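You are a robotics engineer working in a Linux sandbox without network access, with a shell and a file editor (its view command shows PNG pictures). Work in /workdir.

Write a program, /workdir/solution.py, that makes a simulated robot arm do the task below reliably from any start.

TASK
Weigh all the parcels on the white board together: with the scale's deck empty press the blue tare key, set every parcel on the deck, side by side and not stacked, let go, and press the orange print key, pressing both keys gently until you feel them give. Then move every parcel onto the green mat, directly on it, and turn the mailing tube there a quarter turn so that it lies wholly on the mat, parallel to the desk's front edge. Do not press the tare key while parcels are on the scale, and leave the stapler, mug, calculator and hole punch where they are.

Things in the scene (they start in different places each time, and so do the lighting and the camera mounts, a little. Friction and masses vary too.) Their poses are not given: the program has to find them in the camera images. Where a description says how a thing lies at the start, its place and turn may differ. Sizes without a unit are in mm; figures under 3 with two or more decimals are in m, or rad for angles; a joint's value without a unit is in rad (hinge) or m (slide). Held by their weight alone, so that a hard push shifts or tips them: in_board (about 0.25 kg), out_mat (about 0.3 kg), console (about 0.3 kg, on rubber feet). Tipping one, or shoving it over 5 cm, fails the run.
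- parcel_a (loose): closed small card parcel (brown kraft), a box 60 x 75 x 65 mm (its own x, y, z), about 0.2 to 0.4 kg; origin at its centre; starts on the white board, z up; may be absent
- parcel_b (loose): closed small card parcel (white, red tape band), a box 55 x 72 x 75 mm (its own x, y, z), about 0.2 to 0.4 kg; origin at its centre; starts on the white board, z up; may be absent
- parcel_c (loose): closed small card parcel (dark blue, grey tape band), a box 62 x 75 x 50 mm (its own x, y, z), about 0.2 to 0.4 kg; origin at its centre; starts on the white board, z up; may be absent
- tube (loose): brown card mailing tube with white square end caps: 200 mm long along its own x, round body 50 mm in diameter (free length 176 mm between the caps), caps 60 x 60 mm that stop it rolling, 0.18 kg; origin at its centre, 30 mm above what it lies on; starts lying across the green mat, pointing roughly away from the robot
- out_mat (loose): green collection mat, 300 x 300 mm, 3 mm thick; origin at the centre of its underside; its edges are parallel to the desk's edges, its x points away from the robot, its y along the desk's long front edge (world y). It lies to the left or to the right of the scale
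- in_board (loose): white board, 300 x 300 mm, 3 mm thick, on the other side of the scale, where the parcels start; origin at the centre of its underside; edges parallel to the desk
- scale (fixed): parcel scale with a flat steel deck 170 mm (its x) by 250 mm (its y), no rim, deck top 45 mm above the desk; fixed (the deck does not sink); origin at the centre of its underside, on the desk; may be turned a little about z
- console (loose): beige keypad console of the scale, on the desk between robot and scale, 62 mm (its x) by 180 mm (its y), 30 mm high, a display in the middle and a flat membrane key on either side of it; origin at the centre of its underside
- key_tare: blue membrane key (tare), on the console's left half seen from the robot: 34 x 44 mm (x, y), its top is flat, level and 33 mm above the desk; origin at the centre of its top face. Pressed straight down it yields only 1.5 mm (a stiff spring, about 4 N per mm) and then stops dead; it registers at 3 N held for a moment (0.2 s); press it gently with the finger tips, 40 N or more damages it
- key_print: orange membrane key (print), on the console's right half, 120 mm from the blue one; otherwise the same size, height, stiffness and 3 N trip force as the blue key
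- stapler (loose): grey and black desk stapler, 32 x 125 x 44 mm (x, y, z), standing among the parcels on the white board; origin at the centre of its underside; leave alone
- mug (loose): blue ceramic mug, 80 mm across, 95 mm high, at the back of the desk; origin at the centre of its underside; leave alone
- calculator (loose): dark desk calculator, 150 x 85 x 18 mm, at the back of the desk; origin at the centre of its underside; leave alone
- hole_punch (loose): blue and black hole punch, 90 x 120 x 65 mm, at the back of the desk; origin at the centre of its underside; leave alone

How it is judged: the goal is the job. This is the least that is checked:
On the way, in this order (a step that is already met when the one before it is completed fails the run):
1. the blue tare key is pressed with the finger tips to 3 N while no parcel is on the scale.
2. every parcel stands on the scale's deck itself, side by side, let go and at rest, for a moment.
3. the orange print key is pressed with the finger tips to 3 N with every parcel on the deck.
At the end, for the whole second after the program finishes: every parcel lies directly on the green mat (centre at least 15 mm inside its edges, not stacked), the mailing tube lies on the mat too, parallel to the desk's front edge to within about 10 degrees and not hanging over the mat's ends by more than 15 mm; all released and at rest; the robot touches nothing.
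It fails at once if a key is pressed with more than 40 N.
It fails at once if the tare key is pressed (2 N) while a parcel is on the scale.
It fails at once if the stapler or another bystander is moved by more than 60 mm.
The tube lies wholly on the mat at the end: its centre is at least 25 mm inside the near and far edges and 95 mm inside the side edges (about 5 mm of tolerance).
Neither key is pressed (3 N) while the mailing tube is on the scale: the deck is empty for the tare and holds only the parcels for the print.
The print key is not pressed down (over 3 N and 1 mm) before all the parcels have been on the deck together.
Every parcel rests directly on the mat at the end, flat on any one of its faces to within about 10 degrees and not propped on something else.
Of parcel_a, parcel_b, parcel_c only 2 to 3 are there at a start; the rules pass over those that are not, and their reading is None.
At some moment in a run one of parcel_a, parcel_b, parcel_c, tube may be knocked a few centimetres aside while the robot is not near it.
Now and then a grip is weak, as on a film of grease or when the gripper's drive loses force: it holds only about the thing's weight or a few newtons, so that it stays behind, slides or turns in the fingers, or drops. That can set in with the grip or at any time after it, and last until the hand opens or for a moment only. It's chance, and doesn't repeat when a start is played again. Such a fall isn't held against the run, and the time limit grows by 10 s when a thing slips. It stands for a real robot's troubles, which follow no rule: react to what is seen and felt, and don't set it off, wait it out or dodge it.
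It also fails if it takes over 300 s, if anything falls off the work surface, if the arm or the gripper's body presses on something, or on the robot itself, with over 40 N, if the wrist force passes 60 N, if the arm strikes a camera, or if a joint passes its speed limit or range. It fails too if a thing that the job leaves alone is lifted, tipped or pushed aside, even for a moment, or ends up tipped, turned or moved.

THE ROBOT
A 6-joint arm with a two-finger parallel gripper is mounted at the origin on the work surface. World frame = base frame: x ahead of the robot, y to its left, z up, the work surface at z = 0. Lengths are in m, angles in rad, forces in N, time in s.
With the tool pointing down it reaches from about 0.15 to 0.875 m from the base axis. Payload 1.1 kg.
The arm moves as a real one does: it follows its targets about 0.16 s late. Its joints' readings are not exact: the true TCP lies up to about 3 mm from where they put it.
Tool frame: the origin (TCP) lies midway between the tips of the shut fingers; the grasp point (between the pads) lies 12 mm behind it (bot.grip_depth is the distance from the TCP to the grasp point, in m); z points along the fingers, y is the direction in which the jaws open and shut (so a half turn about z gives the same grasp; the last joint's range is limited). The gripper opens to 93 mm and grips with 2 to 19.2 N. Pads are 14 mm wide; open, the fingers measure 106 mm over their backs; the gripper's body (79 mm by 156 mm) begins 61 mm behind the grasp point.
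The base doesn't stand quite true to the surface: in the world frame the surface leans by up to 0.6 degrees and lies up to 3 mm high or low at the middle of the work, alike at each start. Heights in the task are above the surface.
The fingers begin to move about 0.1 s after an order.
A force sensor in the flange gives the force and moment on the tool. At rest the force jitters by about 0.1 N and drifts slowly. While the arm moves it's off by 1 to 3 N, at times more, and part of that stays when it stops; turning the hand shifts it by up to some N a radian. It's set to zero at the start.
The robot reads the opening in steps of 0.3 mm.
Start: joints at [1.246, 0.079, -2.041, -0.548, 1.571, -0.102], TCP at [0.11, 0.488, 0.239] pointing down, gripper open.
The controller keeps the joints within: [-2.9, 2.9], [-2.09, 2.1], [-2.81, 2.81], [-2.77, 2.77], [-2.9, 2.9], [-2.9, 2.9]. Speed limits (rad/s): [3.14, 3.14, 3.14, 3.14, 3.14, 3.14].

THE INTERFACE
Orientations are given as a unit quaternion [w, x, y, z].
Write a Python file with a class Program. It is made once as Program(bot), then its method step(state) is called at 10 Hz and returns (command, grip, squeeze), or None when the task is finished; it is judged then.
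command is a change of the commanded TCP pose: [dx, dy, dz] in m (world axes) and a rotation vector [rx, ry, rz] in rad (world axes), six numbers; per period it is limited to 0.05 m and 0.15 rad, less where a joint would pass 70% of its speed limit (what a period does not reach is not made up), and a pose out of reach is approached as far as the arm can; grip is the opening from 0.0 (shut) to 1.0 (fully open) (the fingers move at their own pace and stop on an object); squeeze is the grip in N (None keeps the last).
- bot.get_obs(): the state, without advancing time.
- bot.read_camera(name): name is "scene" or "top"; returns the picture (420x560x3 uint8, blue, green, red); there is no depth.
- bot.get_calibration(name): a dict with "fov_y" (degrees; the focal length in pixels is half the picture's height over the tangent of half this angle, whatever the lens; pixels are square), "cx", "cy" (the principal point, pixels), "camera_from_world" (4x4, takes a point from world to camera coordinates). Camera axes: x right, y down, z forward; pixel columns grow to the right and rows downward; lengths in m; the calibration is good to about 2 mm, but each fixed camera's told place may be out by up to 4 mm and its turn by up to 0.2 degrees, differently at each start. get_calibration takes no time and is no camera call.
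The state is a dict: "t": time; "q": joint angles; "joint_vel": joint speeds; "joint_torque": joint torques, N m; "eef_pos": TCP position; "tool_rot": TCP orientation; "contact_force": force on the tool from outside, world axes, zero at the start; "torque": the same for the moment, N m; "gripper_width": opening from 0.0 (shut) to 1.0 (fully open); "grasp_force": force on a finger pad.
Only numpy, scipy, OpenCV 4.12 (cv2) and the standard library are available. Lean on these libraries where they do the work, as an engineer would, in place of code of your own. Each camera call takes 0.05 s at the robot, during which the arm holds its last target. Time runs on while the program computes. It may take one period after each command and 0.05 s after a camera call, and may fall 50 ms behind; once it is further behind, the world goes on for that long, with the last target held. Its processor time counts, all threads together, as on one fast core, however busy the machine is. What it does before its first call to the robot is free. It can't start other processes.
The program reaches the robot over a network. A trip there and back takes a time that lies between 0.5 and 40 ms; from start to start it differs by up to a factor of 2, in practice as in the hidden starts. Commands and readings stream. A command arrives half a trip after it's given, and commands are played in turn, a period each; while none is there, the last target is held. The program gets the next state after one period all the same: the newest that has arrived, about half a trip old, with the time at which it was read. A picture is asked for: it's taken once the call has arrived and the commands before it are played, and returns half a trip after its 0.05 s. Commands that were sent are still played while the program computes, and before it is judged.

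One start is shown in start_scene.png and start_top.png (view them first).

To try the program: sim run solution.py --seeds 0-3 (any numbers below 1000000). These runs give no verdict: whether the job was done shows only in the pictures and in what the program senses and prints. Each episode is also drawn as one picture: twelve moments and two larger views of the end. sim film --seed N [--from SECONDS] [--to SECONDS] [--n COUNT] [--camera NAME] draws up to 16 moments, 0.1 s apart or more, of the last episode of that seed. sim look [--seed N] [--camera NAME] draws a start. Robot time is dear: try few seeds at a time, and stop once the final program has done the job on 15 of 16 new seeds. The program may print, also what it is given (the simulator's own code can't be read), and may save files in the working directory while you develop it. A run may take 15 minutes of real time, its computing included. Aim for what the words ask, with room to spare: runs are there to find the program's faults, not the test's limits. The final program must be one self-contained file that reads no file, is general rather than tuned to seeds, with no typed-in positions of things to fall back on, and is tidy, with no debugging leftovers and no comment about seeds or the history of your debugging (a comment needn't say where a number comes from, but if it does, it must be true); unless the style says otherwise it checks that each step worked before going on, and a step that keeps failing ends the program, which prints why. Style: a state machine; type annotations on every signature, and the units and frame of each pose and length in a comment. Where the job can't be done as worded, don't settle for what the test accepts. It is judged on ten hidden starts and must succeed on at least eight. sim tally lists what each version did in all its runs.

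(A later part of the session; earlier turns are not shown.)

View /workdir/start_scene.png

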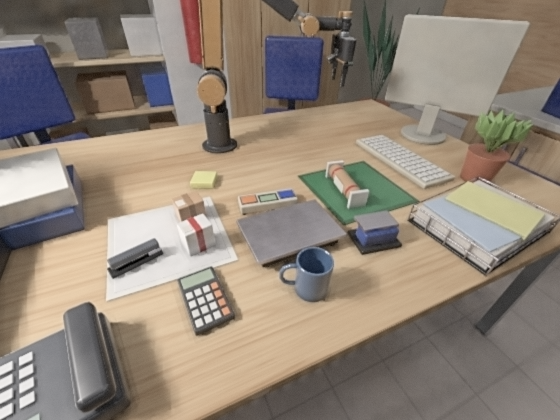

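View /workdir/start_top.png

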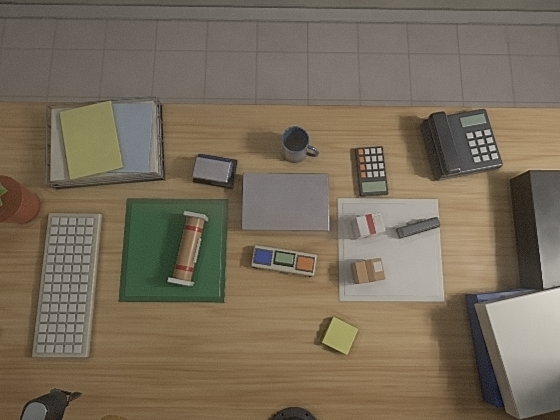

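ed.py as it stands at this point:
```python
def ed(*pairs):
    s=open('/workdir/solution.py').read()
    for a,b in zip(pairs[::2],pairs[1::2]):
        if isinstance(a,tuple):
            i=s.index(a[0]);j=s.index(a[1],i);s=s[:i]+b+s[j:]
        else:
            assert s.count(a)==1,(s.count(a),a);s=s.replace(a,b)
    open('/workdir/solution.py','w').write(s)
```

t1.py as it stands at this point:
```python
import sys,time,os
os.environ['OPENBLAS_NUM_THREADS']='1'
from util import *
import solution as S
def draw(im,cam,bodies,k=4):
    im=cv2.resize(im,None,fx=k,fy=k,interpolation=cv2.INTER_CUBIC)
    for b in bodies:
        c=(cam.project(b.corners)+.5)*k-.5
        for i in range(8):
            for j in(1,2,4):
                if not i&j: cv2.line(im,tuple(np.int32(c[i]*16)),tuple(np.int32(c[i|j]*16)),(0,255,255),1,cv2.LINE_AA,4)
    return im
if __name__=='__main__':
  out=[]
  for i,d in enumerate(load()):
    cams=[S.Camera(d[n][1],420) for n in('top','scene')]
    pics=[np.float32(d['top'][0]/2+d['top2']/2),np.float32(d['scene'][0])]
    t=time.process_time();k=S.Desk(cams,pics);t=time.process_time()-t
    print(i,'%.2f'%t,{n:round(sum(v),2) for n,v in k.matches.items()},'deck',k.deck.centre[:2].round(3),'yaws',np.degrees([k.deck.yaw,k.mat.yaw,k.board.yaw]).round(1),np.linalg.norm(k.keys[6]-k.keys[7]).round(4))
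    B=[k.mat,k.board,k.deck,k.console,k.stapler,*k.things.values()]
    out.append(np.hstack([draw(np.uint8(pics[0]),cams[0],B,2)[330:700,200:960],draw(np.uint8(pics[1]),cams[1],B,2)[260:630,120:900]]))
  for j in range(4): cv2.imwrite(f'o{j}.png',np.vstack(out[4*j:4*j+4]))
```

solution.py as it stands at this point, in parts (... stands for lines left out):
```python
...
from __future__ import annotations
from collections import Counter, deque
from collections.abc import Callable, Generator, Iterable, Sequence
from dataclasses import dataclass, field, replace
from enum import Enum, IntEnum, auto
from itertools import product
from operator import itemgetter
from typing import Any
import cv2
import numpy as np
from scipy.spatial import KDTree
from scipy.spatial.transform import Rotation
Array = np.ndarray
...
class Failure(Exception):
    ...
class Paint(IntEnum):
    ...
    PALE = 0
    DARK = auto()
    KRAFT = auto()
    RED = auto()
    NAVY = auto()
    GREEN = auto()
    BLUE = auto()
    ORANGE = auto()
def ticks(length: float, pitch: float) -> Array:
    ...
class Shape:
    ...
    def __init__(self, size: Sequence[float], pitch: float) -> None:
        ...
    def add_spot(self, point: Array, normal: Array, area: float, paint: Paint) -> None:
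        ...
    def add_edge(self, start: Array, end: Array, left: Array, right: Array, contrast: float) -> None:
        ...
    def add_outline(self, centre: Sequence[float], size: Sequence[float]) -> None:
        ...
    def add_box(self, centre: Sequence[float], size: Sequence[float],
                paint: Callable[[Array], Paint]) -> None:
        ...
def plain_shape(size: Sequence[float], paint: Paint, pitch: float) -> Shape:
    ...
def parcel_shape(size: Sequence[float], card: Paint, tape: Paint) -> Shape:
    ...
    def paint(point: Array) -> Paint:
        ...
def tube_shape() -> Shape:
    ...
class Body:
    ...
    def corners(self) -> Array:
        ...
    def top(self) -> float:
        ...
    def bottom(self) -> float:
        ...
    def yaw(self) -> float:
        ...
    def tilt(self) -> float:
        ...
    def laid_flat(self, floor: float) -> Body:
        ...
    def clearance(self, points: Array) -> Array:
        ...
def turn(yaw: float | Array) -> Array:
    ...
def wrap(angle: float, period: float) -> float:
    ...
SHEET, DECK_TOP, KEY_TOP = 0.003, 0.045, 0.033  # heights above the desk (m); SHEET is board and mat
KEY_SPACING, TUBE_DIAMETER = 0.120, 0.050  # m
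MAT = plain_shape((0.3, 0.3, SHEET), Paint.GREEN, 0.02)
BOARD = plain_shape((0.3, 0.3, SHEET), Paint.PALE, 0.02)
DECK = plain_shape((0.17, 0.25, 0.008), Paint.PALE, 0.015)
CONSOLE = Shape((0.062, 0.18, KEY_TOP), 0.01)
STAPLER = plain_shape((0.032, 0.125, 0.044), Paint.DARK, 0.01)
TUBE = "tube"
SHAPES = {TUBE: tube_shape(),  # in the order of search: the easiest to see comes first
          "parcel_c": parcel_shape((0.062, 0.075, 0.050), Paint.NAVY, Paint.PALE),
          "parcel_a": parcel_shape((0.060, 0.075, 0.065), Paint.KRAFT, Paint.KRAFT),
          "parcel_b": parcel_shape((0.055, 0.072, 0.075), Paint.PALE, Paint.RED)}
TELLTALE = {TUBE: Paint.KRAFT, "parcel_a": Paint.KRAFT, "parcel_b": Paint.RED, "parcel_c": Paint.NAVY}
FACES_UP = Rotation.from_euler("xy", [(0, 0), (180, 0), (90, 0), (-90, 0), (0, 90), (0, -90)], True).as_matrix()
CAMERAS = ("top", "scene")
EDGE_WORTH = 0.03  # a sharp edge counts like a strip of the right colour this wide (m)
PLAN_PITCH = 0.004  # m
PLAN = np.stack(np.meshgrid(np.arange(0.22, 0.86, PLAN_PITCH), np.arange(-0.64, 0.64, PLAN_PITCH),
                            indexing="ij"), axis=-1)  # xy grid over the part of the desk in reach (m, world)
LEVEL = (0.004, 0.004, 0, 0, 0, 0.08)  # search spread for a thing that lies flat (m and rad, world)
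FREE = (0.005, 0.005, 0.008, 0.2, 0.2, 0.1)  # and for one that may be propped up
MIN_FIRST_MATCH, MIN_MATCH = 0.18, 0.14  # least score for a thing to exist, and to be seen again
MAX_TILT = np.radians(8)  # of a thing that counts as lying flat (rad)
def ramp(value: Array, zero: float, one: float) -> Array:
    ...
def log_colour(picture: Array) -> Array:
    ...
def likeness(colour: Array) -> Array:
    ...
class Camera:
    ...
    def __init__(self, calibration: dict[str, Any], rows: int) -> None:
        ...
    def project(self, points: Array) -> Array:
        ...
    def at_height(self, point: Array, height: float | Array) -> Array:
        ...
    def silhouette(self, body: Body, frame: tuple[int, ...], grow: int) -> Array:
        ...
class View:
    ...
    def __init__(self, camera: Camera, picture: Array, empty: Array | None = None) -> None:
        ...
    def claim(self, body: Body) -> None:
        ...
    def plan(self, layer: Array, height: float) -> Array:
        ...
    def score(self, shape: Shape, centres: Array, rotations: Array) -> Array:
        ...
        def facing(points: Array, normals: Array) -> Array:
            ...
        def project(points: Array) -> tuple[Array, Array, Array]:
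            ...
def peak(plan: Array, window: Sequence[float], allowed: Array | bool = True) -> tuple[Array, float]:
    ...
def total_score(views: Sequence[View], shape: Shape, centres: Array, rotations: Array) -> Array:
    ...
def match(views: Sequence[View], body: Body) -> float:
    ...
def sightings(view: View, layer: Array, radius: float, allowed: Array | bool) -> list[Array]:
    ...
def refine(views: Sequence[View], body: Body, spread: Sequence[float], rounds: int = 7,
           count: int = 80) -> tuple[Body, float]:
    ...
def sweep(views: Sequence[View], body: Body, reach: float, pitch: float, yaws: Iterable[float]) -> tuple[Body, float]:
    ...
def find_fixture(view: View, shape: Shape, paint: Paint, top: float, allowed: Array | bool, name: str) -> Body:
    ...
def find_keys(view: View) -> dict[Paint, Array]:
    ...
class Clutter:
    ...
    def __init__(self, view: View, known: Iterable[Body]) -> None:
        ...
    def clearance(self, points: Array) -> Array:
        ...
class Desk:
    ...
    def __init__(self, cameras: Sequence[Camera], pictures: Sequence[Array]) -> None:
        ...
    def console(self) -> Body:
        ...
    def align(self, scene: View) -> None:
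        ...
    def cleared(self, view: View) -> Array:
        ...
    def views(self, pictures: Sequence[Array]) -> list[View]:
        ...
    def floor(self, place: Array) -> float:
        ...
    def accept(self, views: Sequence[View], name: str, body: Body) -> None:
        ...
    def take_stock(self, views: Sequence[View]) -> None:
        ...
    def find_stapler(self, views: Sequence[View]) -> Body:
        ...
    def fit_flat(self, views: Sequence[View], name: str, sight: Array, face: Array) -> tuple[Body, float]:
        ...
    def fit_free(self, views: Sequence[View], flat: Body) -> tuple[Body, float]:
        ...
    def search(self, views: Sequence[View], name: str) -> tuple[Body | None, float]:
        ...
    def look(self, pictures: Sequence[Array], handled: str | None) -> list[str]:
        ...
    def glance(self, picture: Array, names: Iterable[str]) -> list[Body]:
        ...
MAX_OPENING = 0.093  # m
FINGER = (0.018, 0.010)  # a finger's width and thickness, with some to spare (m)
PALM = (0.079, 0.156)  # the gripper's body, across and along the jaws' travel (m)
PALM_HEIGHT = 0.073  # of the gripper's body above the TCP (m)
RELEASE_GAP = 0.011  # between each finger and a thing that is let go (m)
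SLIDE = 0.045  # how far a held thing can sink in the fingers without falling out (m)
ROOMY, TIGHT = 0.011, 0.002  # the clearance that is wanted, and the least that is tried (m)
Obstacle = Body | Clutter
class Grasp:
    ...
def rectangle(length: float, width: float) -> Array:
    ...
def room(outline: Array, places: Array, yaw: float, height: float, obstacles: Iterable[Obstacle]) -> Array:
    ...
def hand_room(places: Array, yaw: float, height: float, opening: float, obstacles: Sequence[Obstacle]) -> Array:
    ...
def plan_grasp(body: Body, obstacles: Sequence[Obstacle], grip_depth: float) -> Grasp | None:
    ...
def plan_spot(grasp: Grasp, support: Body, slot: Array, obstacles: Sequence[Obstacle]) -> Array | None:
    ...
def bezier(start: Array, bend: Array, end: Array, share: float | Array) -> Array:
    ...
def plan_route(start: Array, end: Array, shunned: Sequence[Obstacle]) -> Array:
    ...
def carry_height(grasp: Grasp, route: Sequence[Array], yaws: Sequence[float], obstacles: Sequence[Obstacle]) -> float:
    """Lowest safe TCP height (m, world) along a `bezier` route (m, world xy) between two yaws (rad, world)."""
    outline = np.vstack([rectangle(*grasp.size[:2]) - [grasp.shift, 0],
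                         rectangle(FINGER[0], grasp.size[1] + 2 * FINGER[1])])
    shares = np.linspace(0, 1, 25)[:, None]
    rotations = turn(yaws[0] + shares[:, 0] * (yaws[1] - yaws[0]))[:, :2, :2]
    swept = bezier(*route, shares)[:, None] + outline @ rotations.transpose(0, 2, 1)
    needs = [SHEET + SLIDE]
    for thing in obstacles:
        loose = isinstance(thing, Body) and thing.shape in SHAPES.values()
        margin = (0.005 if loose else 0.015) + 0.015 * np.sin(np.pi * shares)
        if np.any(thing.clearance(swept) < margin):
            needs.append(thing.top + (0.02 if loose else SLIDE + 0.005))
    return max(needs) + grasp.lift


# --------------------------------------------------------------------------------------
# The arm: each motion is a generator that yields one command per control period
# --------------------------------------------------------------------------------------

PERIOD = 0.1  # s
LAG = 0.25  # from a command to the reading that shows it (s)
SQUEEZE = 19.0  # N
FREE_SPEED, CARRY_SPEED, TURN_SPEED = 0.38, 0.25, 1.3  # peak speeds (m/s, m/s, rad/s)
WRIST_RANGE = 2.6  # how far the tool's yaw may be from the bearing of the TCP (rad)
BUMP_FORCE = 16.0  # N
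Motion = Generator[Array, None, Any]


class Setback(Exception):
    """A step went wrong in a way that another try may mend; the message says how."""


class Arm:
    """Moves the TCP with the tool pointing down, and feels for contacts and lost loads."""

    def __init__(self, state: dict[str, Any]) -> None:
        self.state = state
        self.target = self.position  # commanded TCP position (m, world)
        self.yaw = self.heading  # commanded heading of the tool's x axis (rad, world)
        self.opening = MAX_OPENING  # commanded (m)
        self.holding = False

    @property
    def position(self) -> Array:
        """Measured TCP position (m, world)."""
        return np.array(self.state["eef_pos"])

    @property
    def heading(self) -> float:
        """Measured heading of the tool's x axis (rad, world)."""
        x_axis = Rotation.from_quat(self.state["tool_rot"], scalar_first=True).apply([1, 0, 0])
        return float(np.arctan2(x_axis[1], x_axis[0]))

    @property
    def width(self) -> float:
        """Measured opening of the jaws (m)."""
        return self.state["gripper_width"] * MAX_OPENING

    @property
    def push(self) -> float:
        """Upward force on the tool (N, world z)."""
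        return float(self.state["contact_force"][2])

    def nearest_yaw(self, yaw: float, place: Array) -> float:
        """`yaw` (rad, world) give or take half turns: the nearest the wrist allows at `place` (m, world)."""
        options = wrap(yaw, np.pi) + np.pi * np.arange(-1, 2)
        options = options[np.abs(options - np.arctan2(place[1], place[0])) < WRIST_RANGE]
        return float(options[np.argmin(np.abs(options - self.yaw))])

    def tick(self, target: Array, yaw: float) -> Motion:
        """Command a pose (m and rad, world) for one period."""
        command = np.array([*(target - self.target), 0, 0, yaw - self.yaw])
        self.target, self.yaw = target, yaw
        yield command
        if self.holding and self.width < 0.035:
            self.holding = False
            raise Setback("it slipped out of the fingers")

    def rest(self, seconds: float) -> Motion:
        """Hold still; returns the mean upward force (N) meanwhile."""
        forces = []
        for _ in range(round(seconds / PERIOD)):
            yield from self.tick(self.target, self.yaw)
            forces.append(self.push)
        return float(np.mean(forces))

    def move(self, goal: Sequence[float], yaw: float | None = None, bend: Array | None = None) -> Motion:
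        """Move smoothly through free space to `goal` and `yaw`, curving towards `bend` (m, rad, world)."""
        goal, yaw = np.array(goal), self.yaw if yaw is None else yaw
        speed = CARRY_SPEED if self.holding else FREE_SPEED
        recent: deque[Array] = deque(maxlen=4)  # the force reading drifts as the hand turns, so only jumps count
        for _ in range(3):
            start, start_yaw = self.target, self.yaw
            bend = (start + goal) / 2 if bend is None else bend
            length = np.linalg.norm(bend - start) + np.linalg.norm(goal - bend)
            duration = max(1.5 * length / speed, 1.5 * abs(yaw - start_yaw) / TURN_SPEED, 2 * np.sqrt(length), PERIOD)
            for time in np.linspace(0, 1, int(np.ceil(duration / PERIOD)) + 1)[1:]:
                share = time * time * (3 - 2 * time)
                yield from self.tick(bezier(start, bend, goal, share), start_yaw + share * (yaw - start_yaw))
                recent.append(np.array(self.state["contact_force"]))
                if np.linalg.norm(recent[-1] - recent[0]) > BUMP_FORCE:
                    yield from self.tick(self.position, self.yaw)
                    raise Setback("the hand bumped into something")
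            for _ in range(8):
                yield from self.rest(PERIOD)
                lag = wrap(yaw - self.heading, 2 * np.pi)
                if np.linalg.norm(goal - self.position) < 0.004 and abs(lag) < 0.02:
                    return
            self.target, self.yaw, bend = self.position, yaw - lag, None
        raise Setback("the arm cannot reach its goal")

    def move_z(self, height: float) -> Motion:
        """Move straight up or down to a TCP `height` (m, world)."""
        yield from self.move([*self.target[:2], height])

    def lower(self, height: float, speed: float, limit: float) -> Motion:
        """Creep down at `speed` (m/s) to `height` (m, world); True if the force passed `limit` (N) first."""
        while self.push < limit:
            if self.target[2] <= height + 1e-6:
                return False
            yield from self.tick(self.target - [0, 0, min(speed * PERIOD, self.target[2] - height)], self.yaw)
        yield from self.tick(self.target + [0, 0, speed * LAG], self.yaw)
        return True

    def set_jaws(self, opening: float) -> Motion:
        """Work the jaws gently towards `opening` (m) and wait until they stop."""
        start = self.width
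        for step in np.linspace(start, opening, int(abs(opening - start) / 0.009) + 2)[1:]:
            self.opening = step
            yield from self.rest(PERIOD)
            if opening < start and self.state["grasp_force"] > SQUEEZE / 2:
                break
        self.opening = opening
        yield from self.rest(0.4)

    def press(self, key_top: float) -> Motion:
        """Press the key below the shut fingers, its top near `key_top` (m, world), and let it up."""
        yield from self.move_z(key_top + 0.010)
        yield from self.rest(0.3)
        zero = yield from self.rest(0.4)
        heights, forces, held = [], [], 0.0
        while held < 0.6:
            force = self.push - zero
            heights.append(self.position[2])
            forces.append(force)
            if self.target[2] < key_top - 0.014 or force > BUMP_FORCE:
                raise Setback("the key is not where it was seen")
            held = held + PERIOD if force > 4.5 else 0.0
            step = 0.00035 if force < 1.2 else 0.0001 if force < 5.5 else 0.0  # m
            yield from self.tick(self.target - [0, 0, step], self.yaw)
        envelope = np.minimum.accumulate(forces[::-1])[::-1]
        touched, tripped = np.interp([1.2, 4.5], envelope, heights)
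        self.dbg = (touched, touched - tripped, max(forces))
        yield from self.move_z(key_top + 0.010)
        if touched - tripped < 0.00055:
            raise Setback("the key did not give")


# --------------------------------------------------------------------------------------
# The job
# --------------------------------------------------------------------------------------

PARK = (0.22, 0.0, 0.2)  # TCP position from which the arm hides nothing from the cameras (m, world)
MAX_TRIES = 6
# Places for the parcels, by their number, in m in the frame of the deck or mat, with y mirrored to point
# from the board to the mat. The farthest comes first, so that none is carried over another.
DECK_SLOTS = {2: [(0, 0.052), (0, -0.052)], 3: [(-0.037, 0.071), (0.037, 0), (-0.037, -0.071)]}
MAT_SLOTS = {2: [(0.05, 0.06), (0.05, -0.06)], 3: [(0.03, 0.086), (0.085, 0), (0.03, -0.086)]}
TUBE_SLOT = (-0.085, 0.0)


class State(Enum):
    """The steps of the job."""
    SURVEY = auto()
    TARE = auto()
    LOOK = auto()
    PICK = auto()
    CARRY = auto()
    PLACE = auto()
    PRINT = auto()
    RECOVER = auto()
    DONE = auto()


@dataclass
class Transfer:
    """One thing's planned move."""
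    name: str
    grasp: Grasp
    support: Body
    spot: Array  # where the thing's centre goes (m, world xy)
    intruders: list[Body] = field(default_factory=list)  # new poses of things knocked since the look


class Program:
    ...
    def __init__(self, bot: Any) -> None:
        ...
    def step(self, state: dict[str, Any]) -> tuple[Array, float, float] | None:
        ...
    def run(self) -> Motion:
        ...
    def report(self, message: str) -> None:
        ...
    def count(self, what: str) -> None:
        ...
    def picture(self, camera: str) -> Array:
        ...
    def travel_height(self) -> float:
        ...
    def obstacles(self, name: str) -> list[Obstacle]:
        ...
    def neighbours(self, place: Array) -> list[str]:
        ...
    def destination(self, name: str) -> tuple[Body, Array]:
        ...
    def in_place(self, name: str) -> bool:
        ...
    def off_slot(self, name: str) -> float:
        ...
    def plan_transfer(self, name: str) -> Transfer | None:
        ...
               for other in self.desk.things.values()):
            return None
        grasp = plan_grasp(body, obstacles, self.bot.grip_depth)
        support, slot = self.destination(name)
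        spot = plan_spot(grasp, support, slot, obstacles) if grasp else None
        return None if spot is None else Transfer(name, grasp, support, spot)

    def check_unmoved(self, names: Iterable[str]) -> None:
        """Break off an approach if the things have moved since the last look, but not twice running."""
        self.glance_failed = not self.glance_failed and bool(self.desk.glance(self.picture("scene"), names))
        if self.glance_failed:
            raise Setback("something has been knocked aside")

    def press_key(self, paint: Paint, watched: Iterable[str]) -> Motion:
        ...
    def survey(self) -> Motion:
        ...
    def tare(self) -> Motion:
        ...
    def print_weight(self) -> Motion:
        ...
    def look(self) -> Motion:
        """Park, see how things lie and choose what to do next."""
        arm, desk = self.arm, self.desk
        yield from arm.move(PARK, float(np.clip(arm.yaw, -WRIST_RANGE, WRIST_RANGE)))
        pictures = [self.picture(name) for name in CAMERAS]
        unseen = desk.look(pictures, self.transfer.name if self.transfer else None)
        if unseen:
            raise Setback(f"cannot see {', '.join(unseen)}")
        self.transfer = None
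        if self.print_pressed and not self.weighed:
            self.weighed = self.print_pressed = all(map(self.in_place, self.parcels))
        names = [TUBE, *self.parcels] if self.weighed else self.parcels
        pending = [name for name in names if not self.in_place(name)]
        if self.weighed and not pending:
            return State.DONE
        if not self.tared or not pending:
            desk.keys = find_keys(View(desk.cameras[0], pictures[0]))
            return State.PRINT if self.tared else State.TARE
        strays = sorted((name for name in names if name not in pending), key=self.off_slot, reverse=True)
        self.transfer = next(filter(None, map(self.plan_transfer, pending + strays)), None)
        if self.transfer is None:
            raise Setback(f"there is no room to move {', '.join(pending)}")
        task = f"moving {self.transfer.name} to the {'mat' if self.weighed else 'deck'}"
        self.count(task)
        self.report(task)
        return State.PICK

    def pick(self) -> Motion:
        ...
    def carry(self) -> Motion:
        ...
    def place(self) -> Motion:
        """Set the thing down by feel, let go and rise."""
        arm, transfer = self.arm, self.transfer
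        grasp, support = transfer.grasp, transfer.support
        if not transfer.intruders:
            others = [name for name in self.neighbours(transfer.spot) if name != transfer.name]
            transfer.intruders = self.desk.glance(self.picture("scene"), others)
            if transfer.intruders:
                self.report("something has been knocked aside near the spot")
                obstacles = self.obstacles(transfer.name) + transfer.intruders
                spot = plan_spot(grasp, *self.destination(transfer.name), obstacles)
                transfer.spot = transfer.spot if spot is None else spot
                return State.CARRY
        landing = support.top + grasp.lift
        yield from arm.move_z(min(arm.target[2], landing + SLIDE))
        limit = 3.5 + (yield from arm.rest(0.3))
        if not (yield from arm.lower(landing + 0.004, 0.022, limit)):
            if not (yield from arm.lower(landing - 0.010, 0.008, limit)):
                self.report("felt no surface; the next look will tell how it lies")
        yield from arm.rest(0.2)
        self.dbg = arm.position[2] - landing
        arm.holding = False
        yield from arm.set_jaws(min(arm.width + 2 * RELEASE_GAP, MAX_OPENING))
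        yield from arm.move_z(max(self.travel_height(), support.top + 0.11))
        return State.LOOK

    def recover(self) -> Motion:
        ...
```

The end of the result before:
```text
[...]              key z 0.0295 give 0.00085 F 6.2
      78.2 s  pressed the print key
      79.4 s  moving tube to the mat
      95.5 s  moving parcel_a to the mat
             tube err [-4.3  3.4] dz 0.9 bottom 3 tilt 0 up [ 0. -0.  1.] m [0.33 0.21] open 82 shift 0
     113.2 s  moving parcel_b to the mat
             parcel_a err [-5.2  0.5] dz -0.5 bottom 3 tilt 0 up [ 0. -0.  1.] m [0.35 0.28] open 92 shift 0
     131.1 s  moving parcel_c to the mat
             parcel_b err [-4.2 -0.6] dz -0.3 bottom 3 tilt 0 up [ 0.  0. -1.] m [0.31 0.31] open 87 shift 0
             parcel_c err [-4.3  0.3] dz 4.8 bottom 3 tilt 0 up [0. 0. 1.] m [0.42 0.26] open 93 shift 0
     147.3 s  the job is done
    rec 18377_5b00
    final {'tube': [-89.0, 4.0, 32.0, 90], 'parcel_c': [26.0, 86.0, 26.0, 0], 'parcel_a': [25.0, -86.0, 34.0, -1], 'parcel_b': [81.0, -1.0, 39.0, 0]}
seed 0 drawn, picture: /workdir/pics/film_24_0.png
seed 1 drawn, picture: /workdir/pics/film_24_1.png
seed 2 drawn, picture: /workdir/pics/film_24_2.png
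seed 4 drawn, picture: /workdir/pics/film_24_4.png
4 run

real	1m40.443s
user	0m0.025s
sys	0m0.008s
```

```bash
cd /workdir; sim film --seed 0 --from 57 --to 80 --n 16; cat > rp.py <<'E'
"""Replay the recorded looks through the current perception and draw them."""
import sys,os,time
os.environ['OPENBLAS_NUM_THREADS']='1'
from t1 import *
def looks(f):
    cal,rec,tr=pickle.load(open(f,'rb'))
    return cal,[(rec[i][0],[np.float32(rec[i][2]),np.float32(rec[i+1][2])],rec[i][3]) for i in range(len(rec)-1) if rec[i][1]=='top']
def tile(k,pics,c,t):
    o=[]
    for cam,p in zip(k.cameras,pics):
        u,v=(cam.project(c)*4).astype(int);im=draw(np.uint8(p),cam,k.things.values())
        im=cv2.copyMakeBorder(im,200,200,200,200,0)[v+40:v+360,u:u+400].copy();cv2.putText(im,t,(4,20),0,.6,(0,0,255),2);o.append(im)
    return np.hstack(o)
if __name__=='__main__':
  out=[]
  for f in sys.argv[1:]:
    cal,L=looks(glob.glob(f'rec/*{f}*')[0])
    k=S.Desk([S.Camera(c,420) for c in cal],L[0][1])
    for t,pics,h in L[1:]:
        old=dict(k.things);t0=time.process_time();un=k.look(pics,h);t0=time.process_time()-t0
        for n,b in k.things.items():
            if b is not old[n] or n in un:
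                odd=b.tilt>.1 or abs(b.rotation[2,2])<.9 or n in un or sum(k.matches[n])<.4 or min(abs(b.bottom-z) for z in(.003,.045))>.002
                print(f,'%.0f'%t,'%.1fs'%t0,n,'UNSEEN' if n in un else '',b.centre.round(3),'bot %.0f tilt %.0f'%(b.bottom*1e3,np.degrees(b.tilt)),b.rotation[2].round(1),np.round(k.matches[n],2),'*'*int(odd))
                if odd: out.append(tile(k,pics,b.centre,'%s %.0f %s'%(f,t,n)))
  if out:
    if len(out)%2: out.append(out[0]*0)
    for j in range(0,len(out),10): cv2.imwrite(f'o{j//10}.png',np.vstack([np.hstack(out[i:i+2]) for i in range(j,min(j+10,len(out)),2)]))
    print(len(out),'tiles')
E
python3 rp.py 4572
```

```text
picture: /workdir/pics/part_0_0.png
4572 30 0.4s parcel_b  [ 0.605 -0.07   0.082] bot 45 tilt 0 [ 0. -0. -1.] [0.3  0.37] 
4572 47 0.6s parcel_c  [0.677 0.004 0.07 ] bot 45 tilt 0 [0. 0. 1.] [0.4  0.33] 
4572 65 0.6s parcel_a  [0.513 0.082 0.057] bot 11 tilt 36 [ 0.8  0.1 -0.6] [0.29 0.28] *
4572 82 0.4s parcel_a  [0.604 0.036 0.075] bot 45 tilt 0 [ 1.  0. -0.] [0.33 0.2 ] *
4572 110 0.5s tube  [ 0.372 -0.293  0.033] bot 3 tilt 0 [-0.  0.  1.] [0.33 0.26] 
4572 128 0.4s parcel_b  [ 0.486 -0.38   0.04 ] bot 3 tilt 0 [-0. -0. -1.] [0.3  0.41] 
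4572 146 0.7s parcel_c  [ 0.541 -0.296  0.028] bot 3 tilt 0 [-0. -0.  1.] [0.42 0.3 ] 
4572 163 0.4s parcel_a  [ 0.487 -0.209  0.033] bot 3 tilt 0 [ 1.  0. -0.] [0.37 0.31] *
4 tiles
```

View /workdir/pics/part_0_0.png

View /workdir/o0.png

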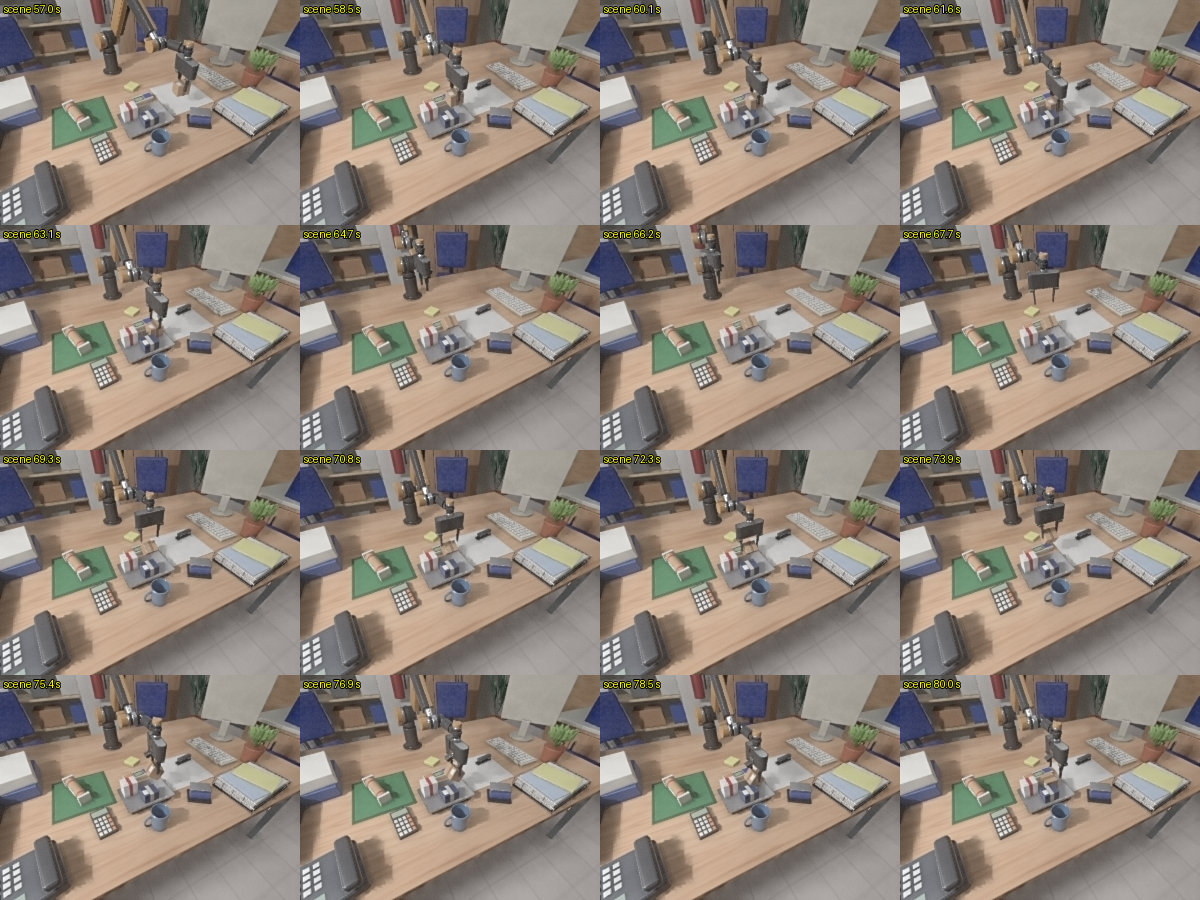

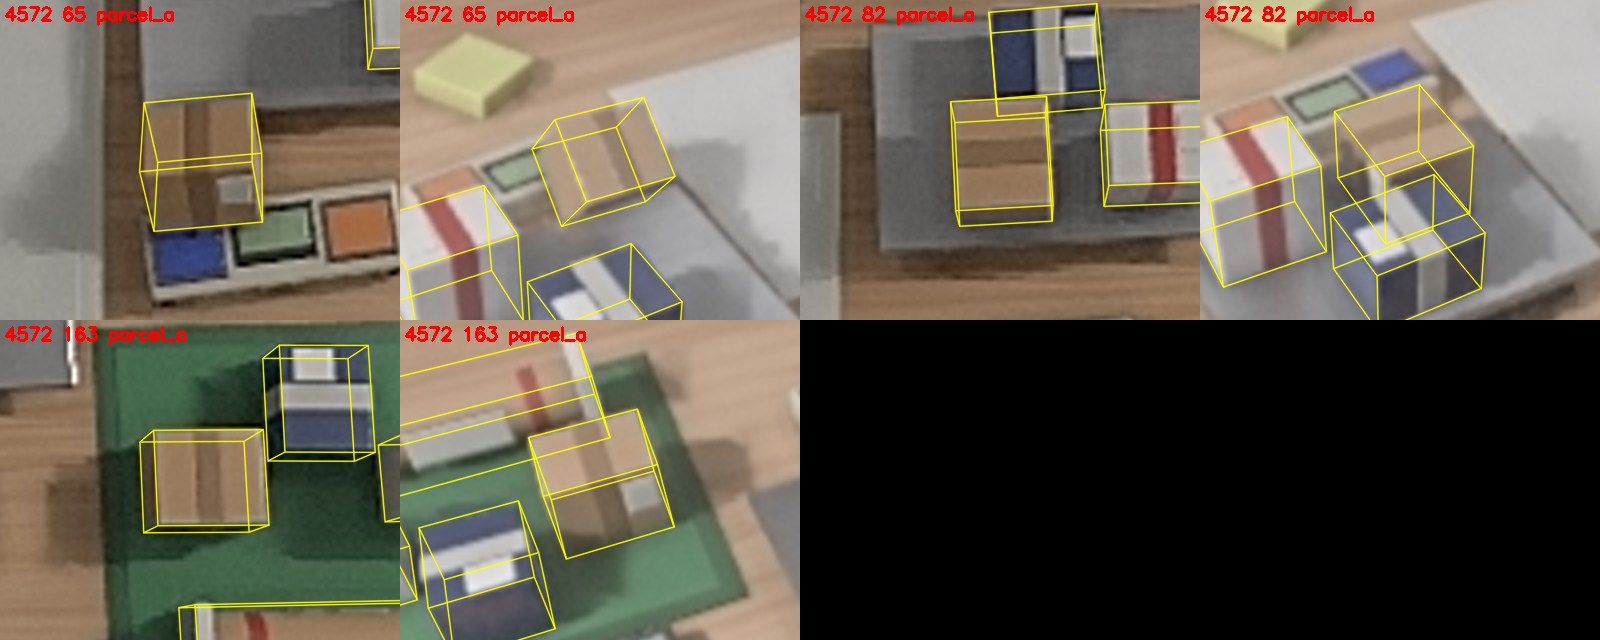

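```bash
cd /workdir; sim film --seed 0 --from 61.8 --to 65.5 --n 16; cat > tr.py <<'E'
import pickle,numpy as np,glob,sys
np.set_printoptions(precision=1,suppress=True,floatmode='fixed')
cal,rec,tr=pickle.load(open(glob.glob(f'rec/*{sys.argv[1]}*')[0],'rb'))
for s,p,h,o in tr:
  if float(sys.argv[2])<s['t']<float(sys.argv[3]): print('%.1f'%s['t'],s['eef_pos']*1e3,'%.1f'%(p[2]*1e3),s['contact_force'],h,'%.1f %.1f %.1f'%(o*1e3,s['gripper_width']*93,s['grasp_force']))
E
python3 tr.py 4572 60.5 65.3
```

View /workdir/pics/part_0_1.png

```text
picture: /workdir/pics/part_1_0.png
60.5 [598.3  73.0  81.1] 74.4 [ -1.4 -21.7  -2.6] True 0.0 59.8 18.9
60.6 [598.3  73.0  78.9] 73.0 [ -1.4 -21.7  -2.2] True 0.0 59.8 18.9
60.8 [598.3  73.0  76.7] 72.2 [ -1.0 -21.6  -2.3] True 0.0 59.8 18.9
60.9 [598.2  73.0  74.7] 71.4 [ -1.2 -21.6  -2.7] True 0.0 59.8 18.9
61.0 [598.2  73.0  73.6] 70.6 [ -0.8 -21.4  -2.2] True 0.0 59.8 18.9
61.0 [598.3  73.0  72.8] 69.8 [ -0.9 -21.4  -2.3] True 0.0 59.8 18.9
61.1 [598.3  73.0  72.0] 69.0 [ -1.0 -21.4  -2.4] True 0.0 59.8 18.9
61.2 [598.3  73.0  71.2] 68.2 [ -1.1 -21.4  -2.3] True 0.0 59.8 18.9
61.4 [598.3  73.0  70.4] 67.4 [ -1.0 -20.8  -1.9] True 0.0 59.8 18.9
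61.5 [598.3  73.0  69.5] 66.6 [ -1.7 -21.2  -2.0] True 0.0 59.8 18.9
61.5 [598.5  73.0  69.0] 65.8 [ -2.6 -21.0   0.0] True 0.0 59.8 18.9
61.6 [598.9  73.0  68.9] 67.8 [ -3.7 -21.2   3.0] True 0.0 59.8 18.9
61.8 [599.2  73.0  68.9] 67.8 [ -5.1 -21.3   7.2] True 0.0 59.8 18.9
61.9 [599.2  73.0  68.9] 67.8 [ -4.9 -21.0   7.0] True 0.0 59.8 18.9
62.0 [599.2  73.0  68.9] 67.8 [ -3.9 -21.2   6.9] False 67.1 59.8 18.9
62.0 [599.2  73.0  68.8] 67.8 [ -3.8 -21.1   6.9] False 74.5 59.8 18.9
62.1 [598.5  73.0  68.2] 67.8 [ -1.6 -21.5  -0.0] False 81.8 65.5 0.0
62.2 [598.4  73.0  68.2] 67.8 [ -1.7 -21.3   0.2] False 81.8 72.8 0.0
62.4 [598.4  73.0  68.1] 67.8 [ -1.9 -21.2   0.1] False 81.8 80.1 0.0
62.5 [598.3  72.9  68.1] 67.8 [ -1.8 -21.0   0.2] False 81.8 81.7 0.0
62.5 [598.3  73.0  68.0] 67.8 [ -1.7 -20.9  -0.0] False 81.8 81.7 0.0
62.6 [598.2  73.0  68.0] 74.3 [ -1.9 -21.2   0.2] False 81.8 81.7 0.0
62.8 [598.3  72.9  68.4] 90.4 [ -1.8 -21.5  -0.2] False 81.8 81.7 0.0
62.9 [597.7  72.9  71.0] 111.4 [ -1.3 -21.5  -0.8] False 81.8 81.7 0.0
63.0 [596.6  72.9  80.2] 132.4 [ -1.1 -20.8  -0.8] False 81.8 81.7 0.0
63.0 [597.1  72.9  97.6] 148.5 [ -2.6 -20.9   0.9] False 81.8 81.7 0.0
63.1 [597.7  72.9 118.2] 155.0 [ -2.2 -20.9   0.3] False 81.8 81.7 0.0
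63.2 [598.1  72.9 137.4] 155.0 [ -1.3 -21.2  -0.5] False 81.8 81.7 0.0
63.4 [598.4  72.9 150.3] 155.0 [ -1.4 -20.9   0.1] False 81.8 81.7 0.0
63.5 [598.2  72.9 154.8] 155.5 [ -1.7 -20.6   0.7] False 81.8 81.7 0.0
63.5 [597.8  72.9 154.9] 156.9 [ -1.7 -21.3  -0.7] False 81.8 81.7 0.0
63.6 [596.3  72.4 155.6] 159.2 [ -0.7 -21.5  -0.3] False 81.8 81.7 0.0
63.8 [588.7  71.0 156.3] 162.0 [ -0.0 -20.9  -1.2] False 81.8 81.7 0.0
63.9 [574.6  68.3 157.9] 165.4 [ -0.5 -20.8  -1.0] False 81.8 81.7 0.0
64.0 [554.6  64.4 160.5] 169.2 [ -1.2 -20.4   0.6] False 81.8 81.7 0.0
64.0 [529.4  59.5 163.8] 173.3 [ -1.2 -20.9   1.2] False 81.8 81.7 0.0
64.2 [500.1  53.9 167.6] 177.5 [ -0.9 -20.0   0.7] False 81.8 81.7 0.0
64.2 [467.7  47.6 171.8] 181.7 [ -2.6 -20.7   0.5] False 81.8 81.7 0.0
64.3 [433.8  41.0 176.4] 185.8 [ -2.7 -20.9   0.6] False 81.8 81.7 0.0
64.5 [398.6  34.2 180.8] 189.6 [ -1.8 -22.0  -0.5] False 81.8 81.7 0.0
64.5 [363.8  27.5 185.2] 193.0 [ -1.0 -20.4   1.7] False 81.8 81.7 0.0
64.7 [330.5  21.1 189.3] 195.8 [ -2.1 -20.7   1.0] False 81.8 81.7 0.0
64.8 [299.8  15.3 193.0] 198.1 [ -1.7 -20.6   1.2] False 81.8 81.7 0.0
64.8 [272.9  10.2 196.1] 199.5 [ -0.7 -20.9   0.5] False 81.8 81.7 0.0
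65.0 [250.9   6.0 198.7] 200.0 [ -1.7 -20.6   0.9] False 81.8 81.7 0.0
65.0 [234.8   2.9 200.5] 200.0 [ -2.3 -20.7   0.3] False 81.8 81.7 0.0
65.2 [225.5   1.2 201.5] 200.0 [ -2.0 -21.6   0.1] False 81.8 81.7 0.0
65.2 [221.9   0.6 201.6] 199.6 [ -1.6 -21.4   0.1] False 93.0 81.7 0.0
```

```text
The path /workdir/pics/part_0_1.png does not exist. Please provide a valid path.
```

View /workdir/pics/part_1_0.png

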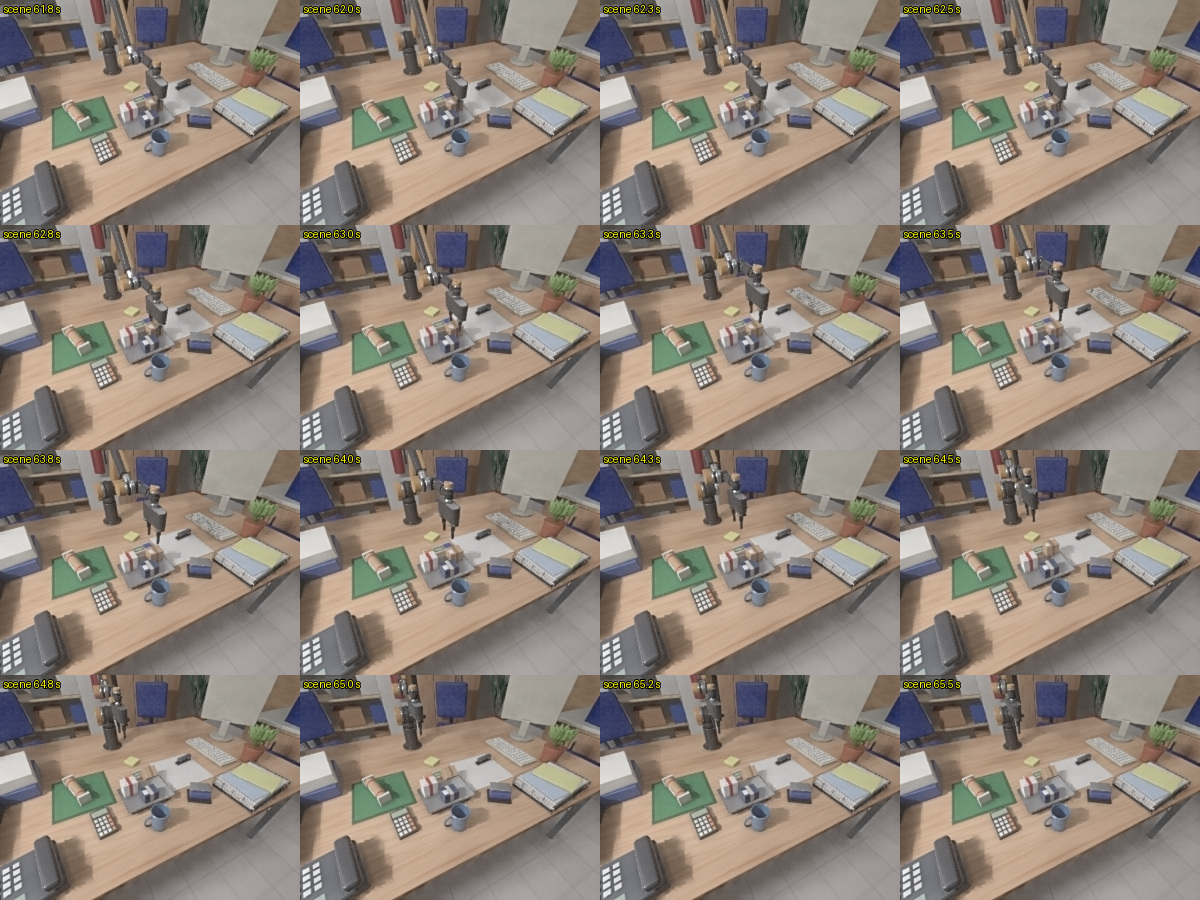

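```bash
cd /workdir; python3 - <<'E'
from ed import ed
ed('''        self.state = state
        self.target =''','''        self.state = state
        self.offset = np.zeros(3)  # from where the joints put the TCP to where the cameras would see it (m, world)
        self.target =''',
'return np.array(self.state["eef_pos"])','return self.state["eef_pos"] + self.offset',
'''    def tick(self''','''    def correct(self, error: Array) -> None:
        """Take it that the TCP is `error` (m, world) from where it was thought to be."""
        self.offset, self.target = self.offset + error, self.target + error

    def tick(self''',
'''knocked since the look
''','''knocked since the look
    released: bool = False
''',
'''        arm.holding = False
        yield from arm.set_jaws''','''        arm.holding, transfer.released = False, True
        yield from arm.set_jaws''',
'''        self.transfer = None
        if self.print_pressed''','''        if self.transfer and self.transfer.released:
            self.learn_offset(self.transfer)
        self.transfer = None
        if self.print_pressed''',
'''    def check_unmoved(''','''    def learn_offset(self, transfer: Transfer) -> None:
        """The jaws centre what they hold, so where it is seen after a clean release calibrates the arm."""
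        body, jaws = self.desk.things[transfer.name], transfer.support.rotation[:, 0]
        error = body.centre[:2] - transfer.spot
        if np.linalg.norm(error) < 0.012 and self.in_place(transfer.name):
            self.arm.correct(0.7 * (error @ jaws[:2]) * jaws)

    def check_unmoved(''')
E
cat > inj.py <<'E'

_P2=Program
class Program(_P2):
    def __init__(s,bot):
        super().__init__(bot); s.rng=np.random.default_rng(); s.left=5; s.drop=None; s.mode=None
    def look(s):
        r=yield from super().look()
        s.mode=None; s.drop=None
        if r==State.PICK and s.left and s.rng.random()<.65:
            s.left-=1; s.mode=s.rng.choice(MODES); print('   >>> inject',s.mode)
            t=s.transfer; d=s.desk
            if s.mode=='stale':
                b=d.things[t.name]; a=s.rng.uniform(0,6.28); e=np.array([np.cos(a),np.sin(a),0])*s.rng.uniform(.02,.05)
                d.things[t.name]=replace(b,centre=b.centre+e); t.grasp=replace(t.grasp,tcp=t.grasp.tcp+e)
            if s.mode=='desk' and t.name!=TUBE:
                t.support=Body(MAT,np.array([0,0,-.0015]),turn(s.rng.uniform(-.5,.5))); t.spot=np.array([d.board.centre[0]-.2,d.board.centre[1]*.8]); 
            if s.mode=='stack' and t.name!=TUBE:
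                o=[n for n in s.parcels if n!=t.name and s.in_place(n)]
                if o:
                    b=d.things[o[0]]; t.spot=b.centre[:2]+s.rng.uniform(-.02,.02,2); t.support=Body(MAT,np.array([0,0,b.top-.0015]),np.eye(3))
        return r
    def carry(s):
        if s.mode in('drop','weak') and s.drop is None: s.drop=s.arm.state['t']+s.rng.uniform(1.0,4.0)
        return (yield from super().carry())
    def step(s,st):
        r=super().step(st)
        if r and s.drop and s.arm.holding and st['t']>s.drop:
            if s.mode=='weak': return r[0],r[1],2.0
            if st['t']<s.drop+.25: return r[0],min(1,(s.transfer.grasp.size[1]+.008)/.093),r[2]
        return r
MODES=['drop','drop','drop','weak','weak','stale','desk','stack']
E
python3 dev.py inj.py; time sim run run.py --seeds 5-8
```

```text
seed 5: ran (140.2 s, 3.94 s of it while the program computed)
  peaks (forces smoothed over 0.04 s; joint_speed as a share of its limit): {'wrist_N': 26.39, 'joint_speed': 0.54}
  printed:
       0.1 s  found parcel_c, parcel_a and the tube
             key z 0.0299 give 0.00089 F 6.0
      11.7 s  pressed the tare key
      13.0 s  moving parcel_c to the deck
       >>> inject drop
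      23.5 s  PLACE: it slipped out of the fingers
      26.5 s  moving parcel_a to the deck
             parcel_c err [15.5  0.7] dz 0.0 bottom 45 tilt 0 up [0. 0. 1.] m [0.44 0.38] open 93 shift 0
       >>> inject weak
             parcel_a err [-1.2 -2.1] dz 2.0 bottom 45 tilt 0 up [0. 0. 1.] m [0.39 0.4 ] open 92 shift 0
             key z 0.0294 give 0.00081 F 6.7
      55.4 s  pressed the print key
      56.8 s  moving tube to the mat
       >>> inject desk
      73.3 s  moving parcel_c to the mat
             tube err [ 20.7 -37.9] dz 1.1 bottom 3 tilt 0 up [0. 0. 1.] m [0.34 0.26] open 82 shift -0
       >>> inject stack
      91.1 s  moving parcel_a to the mat
             parcel_c err [1.8 0.3] dz 1.8 bottom 3 tilt 0 up [ 0. -0.  1.] m [0.38 0.39] open 93 shift -0
       >>> inject desk
     108.7 s  moving parcel_a to the mat
             parcel_a err [15.9 28.5] dz 0.1 bottom -40 tilt 46 up [-0.6  0.4 -0.7] m [0.16 0.24] open 92 shift -0
     113.9 s  PICK: a finger came down on something
     116.3 s  moving parcel_a to the mat
             parcel_a err [-248.8 -485.4] dz 0.1 bottom -52 tilt 45 up [ 0.7 -0.6 -0.4] m [0.13 0.25] open 93 shift -0
     134.3 s  felt no surface; the next look will tell how it lies
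             parcel_a err [  6.6 -13.4] dz -9.2 bottom 3 tilt 0 up [0. 0. 1.] m [0.37 0.36] open 93 shift 0
     138.0 s  the job is done
    rec 18555_00dc
    final {'tube': [-64.0, -38.0, 32.0, 90], 'parcel_c': [52.0, 60.0, 26.0, 0], 'parcel_a': [57.0, -73.0, 34.0, -75]}
seed 6: ran (176.35 s, 5.66 s of it while the program computed)
  peaks (forces smoothed over 0.04 s; joint_speed as a share of its limit): {'wrist_N': 7.76, 'joint_speed': 0.49}
  printed:
       0.1 s  found parcel_a, parcel_b, parcel_c and the tube
             key z 0.0298 give 0.00100 F 6.4
      11.9 s  pressed the tare key
      13.1 s  moving parcel_a to the deck
       >>> inject stack
      20.1 s  PICK: the grip is weak
      23.9 s  moving parcel_a to the deck
             parcel_a err [  -7.5 -240.2] dz 0.0 bottom 3 tilt 0 up [ 0. -0.  1.] m [0.31 0.34] open 92 shift -0
       >>> inject stack
      40.4 s  moving parcel_b to the deck
             parcel_a err [-0.7 -0.3] dz 1.8 bottom 45 tilt 0 up [0. 0. 1.] m [0.31 0.35] open 92 shift -0
      47.3 s  PICK: the grip is weak
      50.7 s  moving parcel_b to the deck
             parcel_b err [-229.1 -222.4] dz 1.8 bottom 3 tilt 0 up [0. 0. 1.] m [0.15 0.22] open 87 shift 0
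       >>> inject drop
      60.9 s  CARRY: it slipped out of the fingers
      63.8 s  moving parcel_b to the deck
             parcel_b err [-27.6 -52.1] dz 1.8 bottom 45 tilt 0 up [0. 0. 1.] m [0.25 0.41] open 87 shift 0
      79.5 s  moving parcel_c to the deck
             parcel_b err [ 0.2 -0.3] dz 1.1 bottom 45 tilt 0 up [0. 0. 1.] m [0.26 0.39] open 87 shift -0
       >>> inject weak
      91.4 s  PLACE: it slipped out of the fingers
             parcel_c err [-0.3 -7.9] dz 1.1 bottom 45 tilt 0 up [0. 0. 1.] m [0.32 0.32] open 93 shift -0
             key z 0.0292 give 0.00089 F 6.1
     105.5 s  pressed the print key
     106.8 s  moving tube to the mat
       >>> inject weak
     123.1 s  moving parcel_a to the mat
             tube err [-0.8 -3.2] dz -0.4 bottom 3 tilt 0 up [-0.  0.  1.] m [0.36 0.32] open 82 shift -0
     140.6 s  moving parcel_b to the mat
             parcel_a err [-0.2  1.8] dz 1.6 bottom 3 tilt 0 up [0. 0. 1.] m [0.36 0.26] open 92 shift -0
     158.1 s  moving parcel_c to the mat
             parcel_b err [1.2 1.5] dz 1.7 bottom 3 tilt 0 up [0. 0. 1.] m [0.36 0.4 ] open 87 shift 0
             parcel_c err [-0.9 -1.3] dz 4.7 bottom 3 tilt 0 up [-0. -0.  1.] m [0.33 0.33] open 93 shift -0
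     174.4 s  the job is done
    rec 18555_c9c0
    final {'tube': [-86.0, -3.0, 32.0, 90], 'parcel_c': [29.0, -87.0, 26.0, 1], 'parcel_a': [30.0, 88.0, 34.0, 0], 'parcel_b': [86.0, 2.0, 39.0, -179]}
seed 7: ran (144.38 s, 4.38 s of it while the program computed)
  peaks (forces smoothed over 0.04 s; joint_speed as a share of its limit): {'wrist_N': 8.93, 'joint_speed': 0.48}
  printed:
       0.1 s  found parcel_a, parcel_c and the tube
             key z 0.0297 give 0.00085 F 6.5
      11.5 s  pressed the tare key
      12.8 s  moving parcel_a to the deck
       >>> inject weak
      29.7 s  moving parcel_c to the deck
             parcel_a err [-0.6 -0.4] dz 2.0 bottom 45 tilt 0 up [-0.  0.  1.] m [0.34 0.35] open 92 shift -0
       >>> inject desk
      45.5 s  moving parcel_c to the deck
             parcel_c err [-53.7 -26.2] dz 1.5 bottom 0 tilt 0 up [0. 0. 1.] m [0.42 0.25] open 93 shift -0
             parcel_c err [-0.6 -1.2] dz 2.0 bottom 45 tilt 0 up [0. 0. 1.] m [0.42 0.28] open 93 shift -0
             key z 0.0295 give 0.00103 F 6.0
      74.9 s  pressed the print key
      76.2 s  moving tube to the mat
       >>> inject drop
      86.3 s  PLACE: it slipped out of the fingers
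      89.3 s  moving parcel_a to the mat
             tube err [ 4.1 -1.3] dz 2.0 bottom 3 tilt 0 up [-0. -0.  1.] m [0.35 0.24] open 82 shift -0
       >>> inject drop
      98.2 s  CARRY: it slipped out of the fingers
     101.1 s  moving parcel_a to the mat
             parcel_a err [  97.2 -177.9] dz 2.0 bottom 3 tilt 0 up [0. 1. 0.] m [0.22 0.37] open 92 shift -0
       >>> inject stale
     104.1 s  PICK: something has been knocked aside
     107.3 s  moving parcel_a to the mat
             parcel_a err [  97.2 -177.8] dz 2.0 bottom 3 tilt 0 up [0. 1. 0.] m [0.22 0.37] open 92 shift -0
     124.1 s  moving parcel_c to the mat
             parcel_a err [0.2 0. ] dz 1.9 bottom 3 tilt 0 up [-0.  1. -0.] m [0.35 0.21] open 92 shift -0
     134.3 s  something has been knocked aside near the spot
             parcel_c err [-0.4 -1. ] dz 2.0 bottom 3 tilt 0 up [-0. -0.  1.] m [0.37 0.2 ] open 93 shift -0
     142.2 s  the job is done
    rec 18555_4849
    final {'tube': [-81.0, -1.0, 32.0, 91], 'parcel_c': [50.0, -61.0, 26.0, 2], 'parcel_a': [50.0, 60.0, 39.0, -2]}
seed 8: ran (183.15 s, 5.42 s of it while the program computed)
  peaks (forces smoothed over 0.04 s; joint_speed as a share of its limit): {'wrist_N': 20.85, 'joint_speed': 0.47}
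  printed:
       0.1 s  found parcel_b, parcel_c, parcel_a and the tube
             key z 0.0297 give 0.00089 F 6.3
      11.6 s  pressed the tare key
      12.9 s  moving parcel_b to the deck
       >>> inject desk
      29.4 s  moving parcel_b to the deck
             parcel_b err [-1. -0.] dz 0.8 bottom 0 tilt 0 up [0. 0. 1.] m [0.25 0.38] open 87 shift -0
       >>> inject stale
      31.6 s  PICK: something has been knocked aside
      33.8 s  moving parcel_b to the deck
             parcel_b err [-289.  -306.7] dz 0.8 bottom 0 tilt 0 up [0. 0. 1.] m [0.25 0.38] open 87 shift 0
      51.5 s  moving parcel_c to the deck
             parcel_b err [2.2 1.4] dz 2.1 bottom 45 tilt 0 up [ 0.  0. -1.] m [0.27 0.39] open 87 shift -0
       >>> inject drop
      62.9 s  PLACE: it slipped out of the fingers
      66.1 s  moving parcel_a to the deck
             parcel_c err [16.2 -4.3] dz 2.1 bottom 45 tilt 0 up [-0. -0.  1.] m [0.43 0.27] open 93 shift 0
       >>> inject stale
      69.1 s  PICK: something has been knocked aside
      72.2 s  moving parcel_a to the deck
             parcel_a err [ -23.8 -311.4] dz 2.1 bottom 3 tilt 0 up [0. 0. 1.] m [0.39 0.43] open 92 shift 0
             parcel_a err [-0.2  0.3] dz 2.2 bottom 45 tilt 0 up [ 0. -0.  1.] m [0.35 0.35] open 92 shift 0
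             key z 0.0294 give 0.00096 F 7.0
     100.8 s  pressed the print key
     102.2 s  moving tube to the mat
       >>> inject drop
     113.5 s  PLACE: it slipped out of the fingers
     117.2 s  moving parcel_b to the mat
             tube err [3.1 0.1] dz 2.2 bottom 3 tilt 0 up [0. 0. 1.] m [0.36 0.24] open 82 shift 0
     125.0 s  CARRY: it slipped out of the fingers
     127.7 s  moving parcel_b to the mat
             parcel_b err [ 100.9 -359.8] dz 2.2 bottom 45 tilt 0 up [ 0. -0.  1.] m [0.3  0.35] open 87 shift 0
     145.9 s  moving parcel_c to the mat
             parcel_b err [3.2 1.9] dz 1.8 bottom 3 tilt 0 up [0. 0. 1.] m [0.38 0.4 ] open 87 shift 0
     163.9 s  moving parcel_a to the mat
             parcel_c err [-0.4  2.1] dz 1.9 bottom 3 tilt 0 up [0. 0. 1.] m [0.37 0.25] open 93 shift 0
             parcel_a err [-0.8  0.3] dz 2.0 bottom 3 tilt 0 up [ 0. -0.  1.] m [0.35 0.27] open 92 shift 0
     181.3 s  the job is done
    rec 18555_484b
    final {'tube': [-82.0, 0.0, 32.0, 89], 'parcel_c': [85.0, 2.0, 26.0, -1], 'parcel_a': [29.0, -86.0, 34.0, 1], 'parcel_b': [33.0, 88.0, 39.0, 179]}
seed 5 drawn, picture: /workdir/pics/film_28_5.png
seed 6 drawn, picture: /workdir/pics/film_28_6.png
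seed 7 drawn, picture: /workdir/pics/film_28_7.png
seed 8 drawn, picture: /workdir/pics/film_28_8.png
4 run

real	2m10.873s
user	0m0.030s
sys	0m0.004s
```

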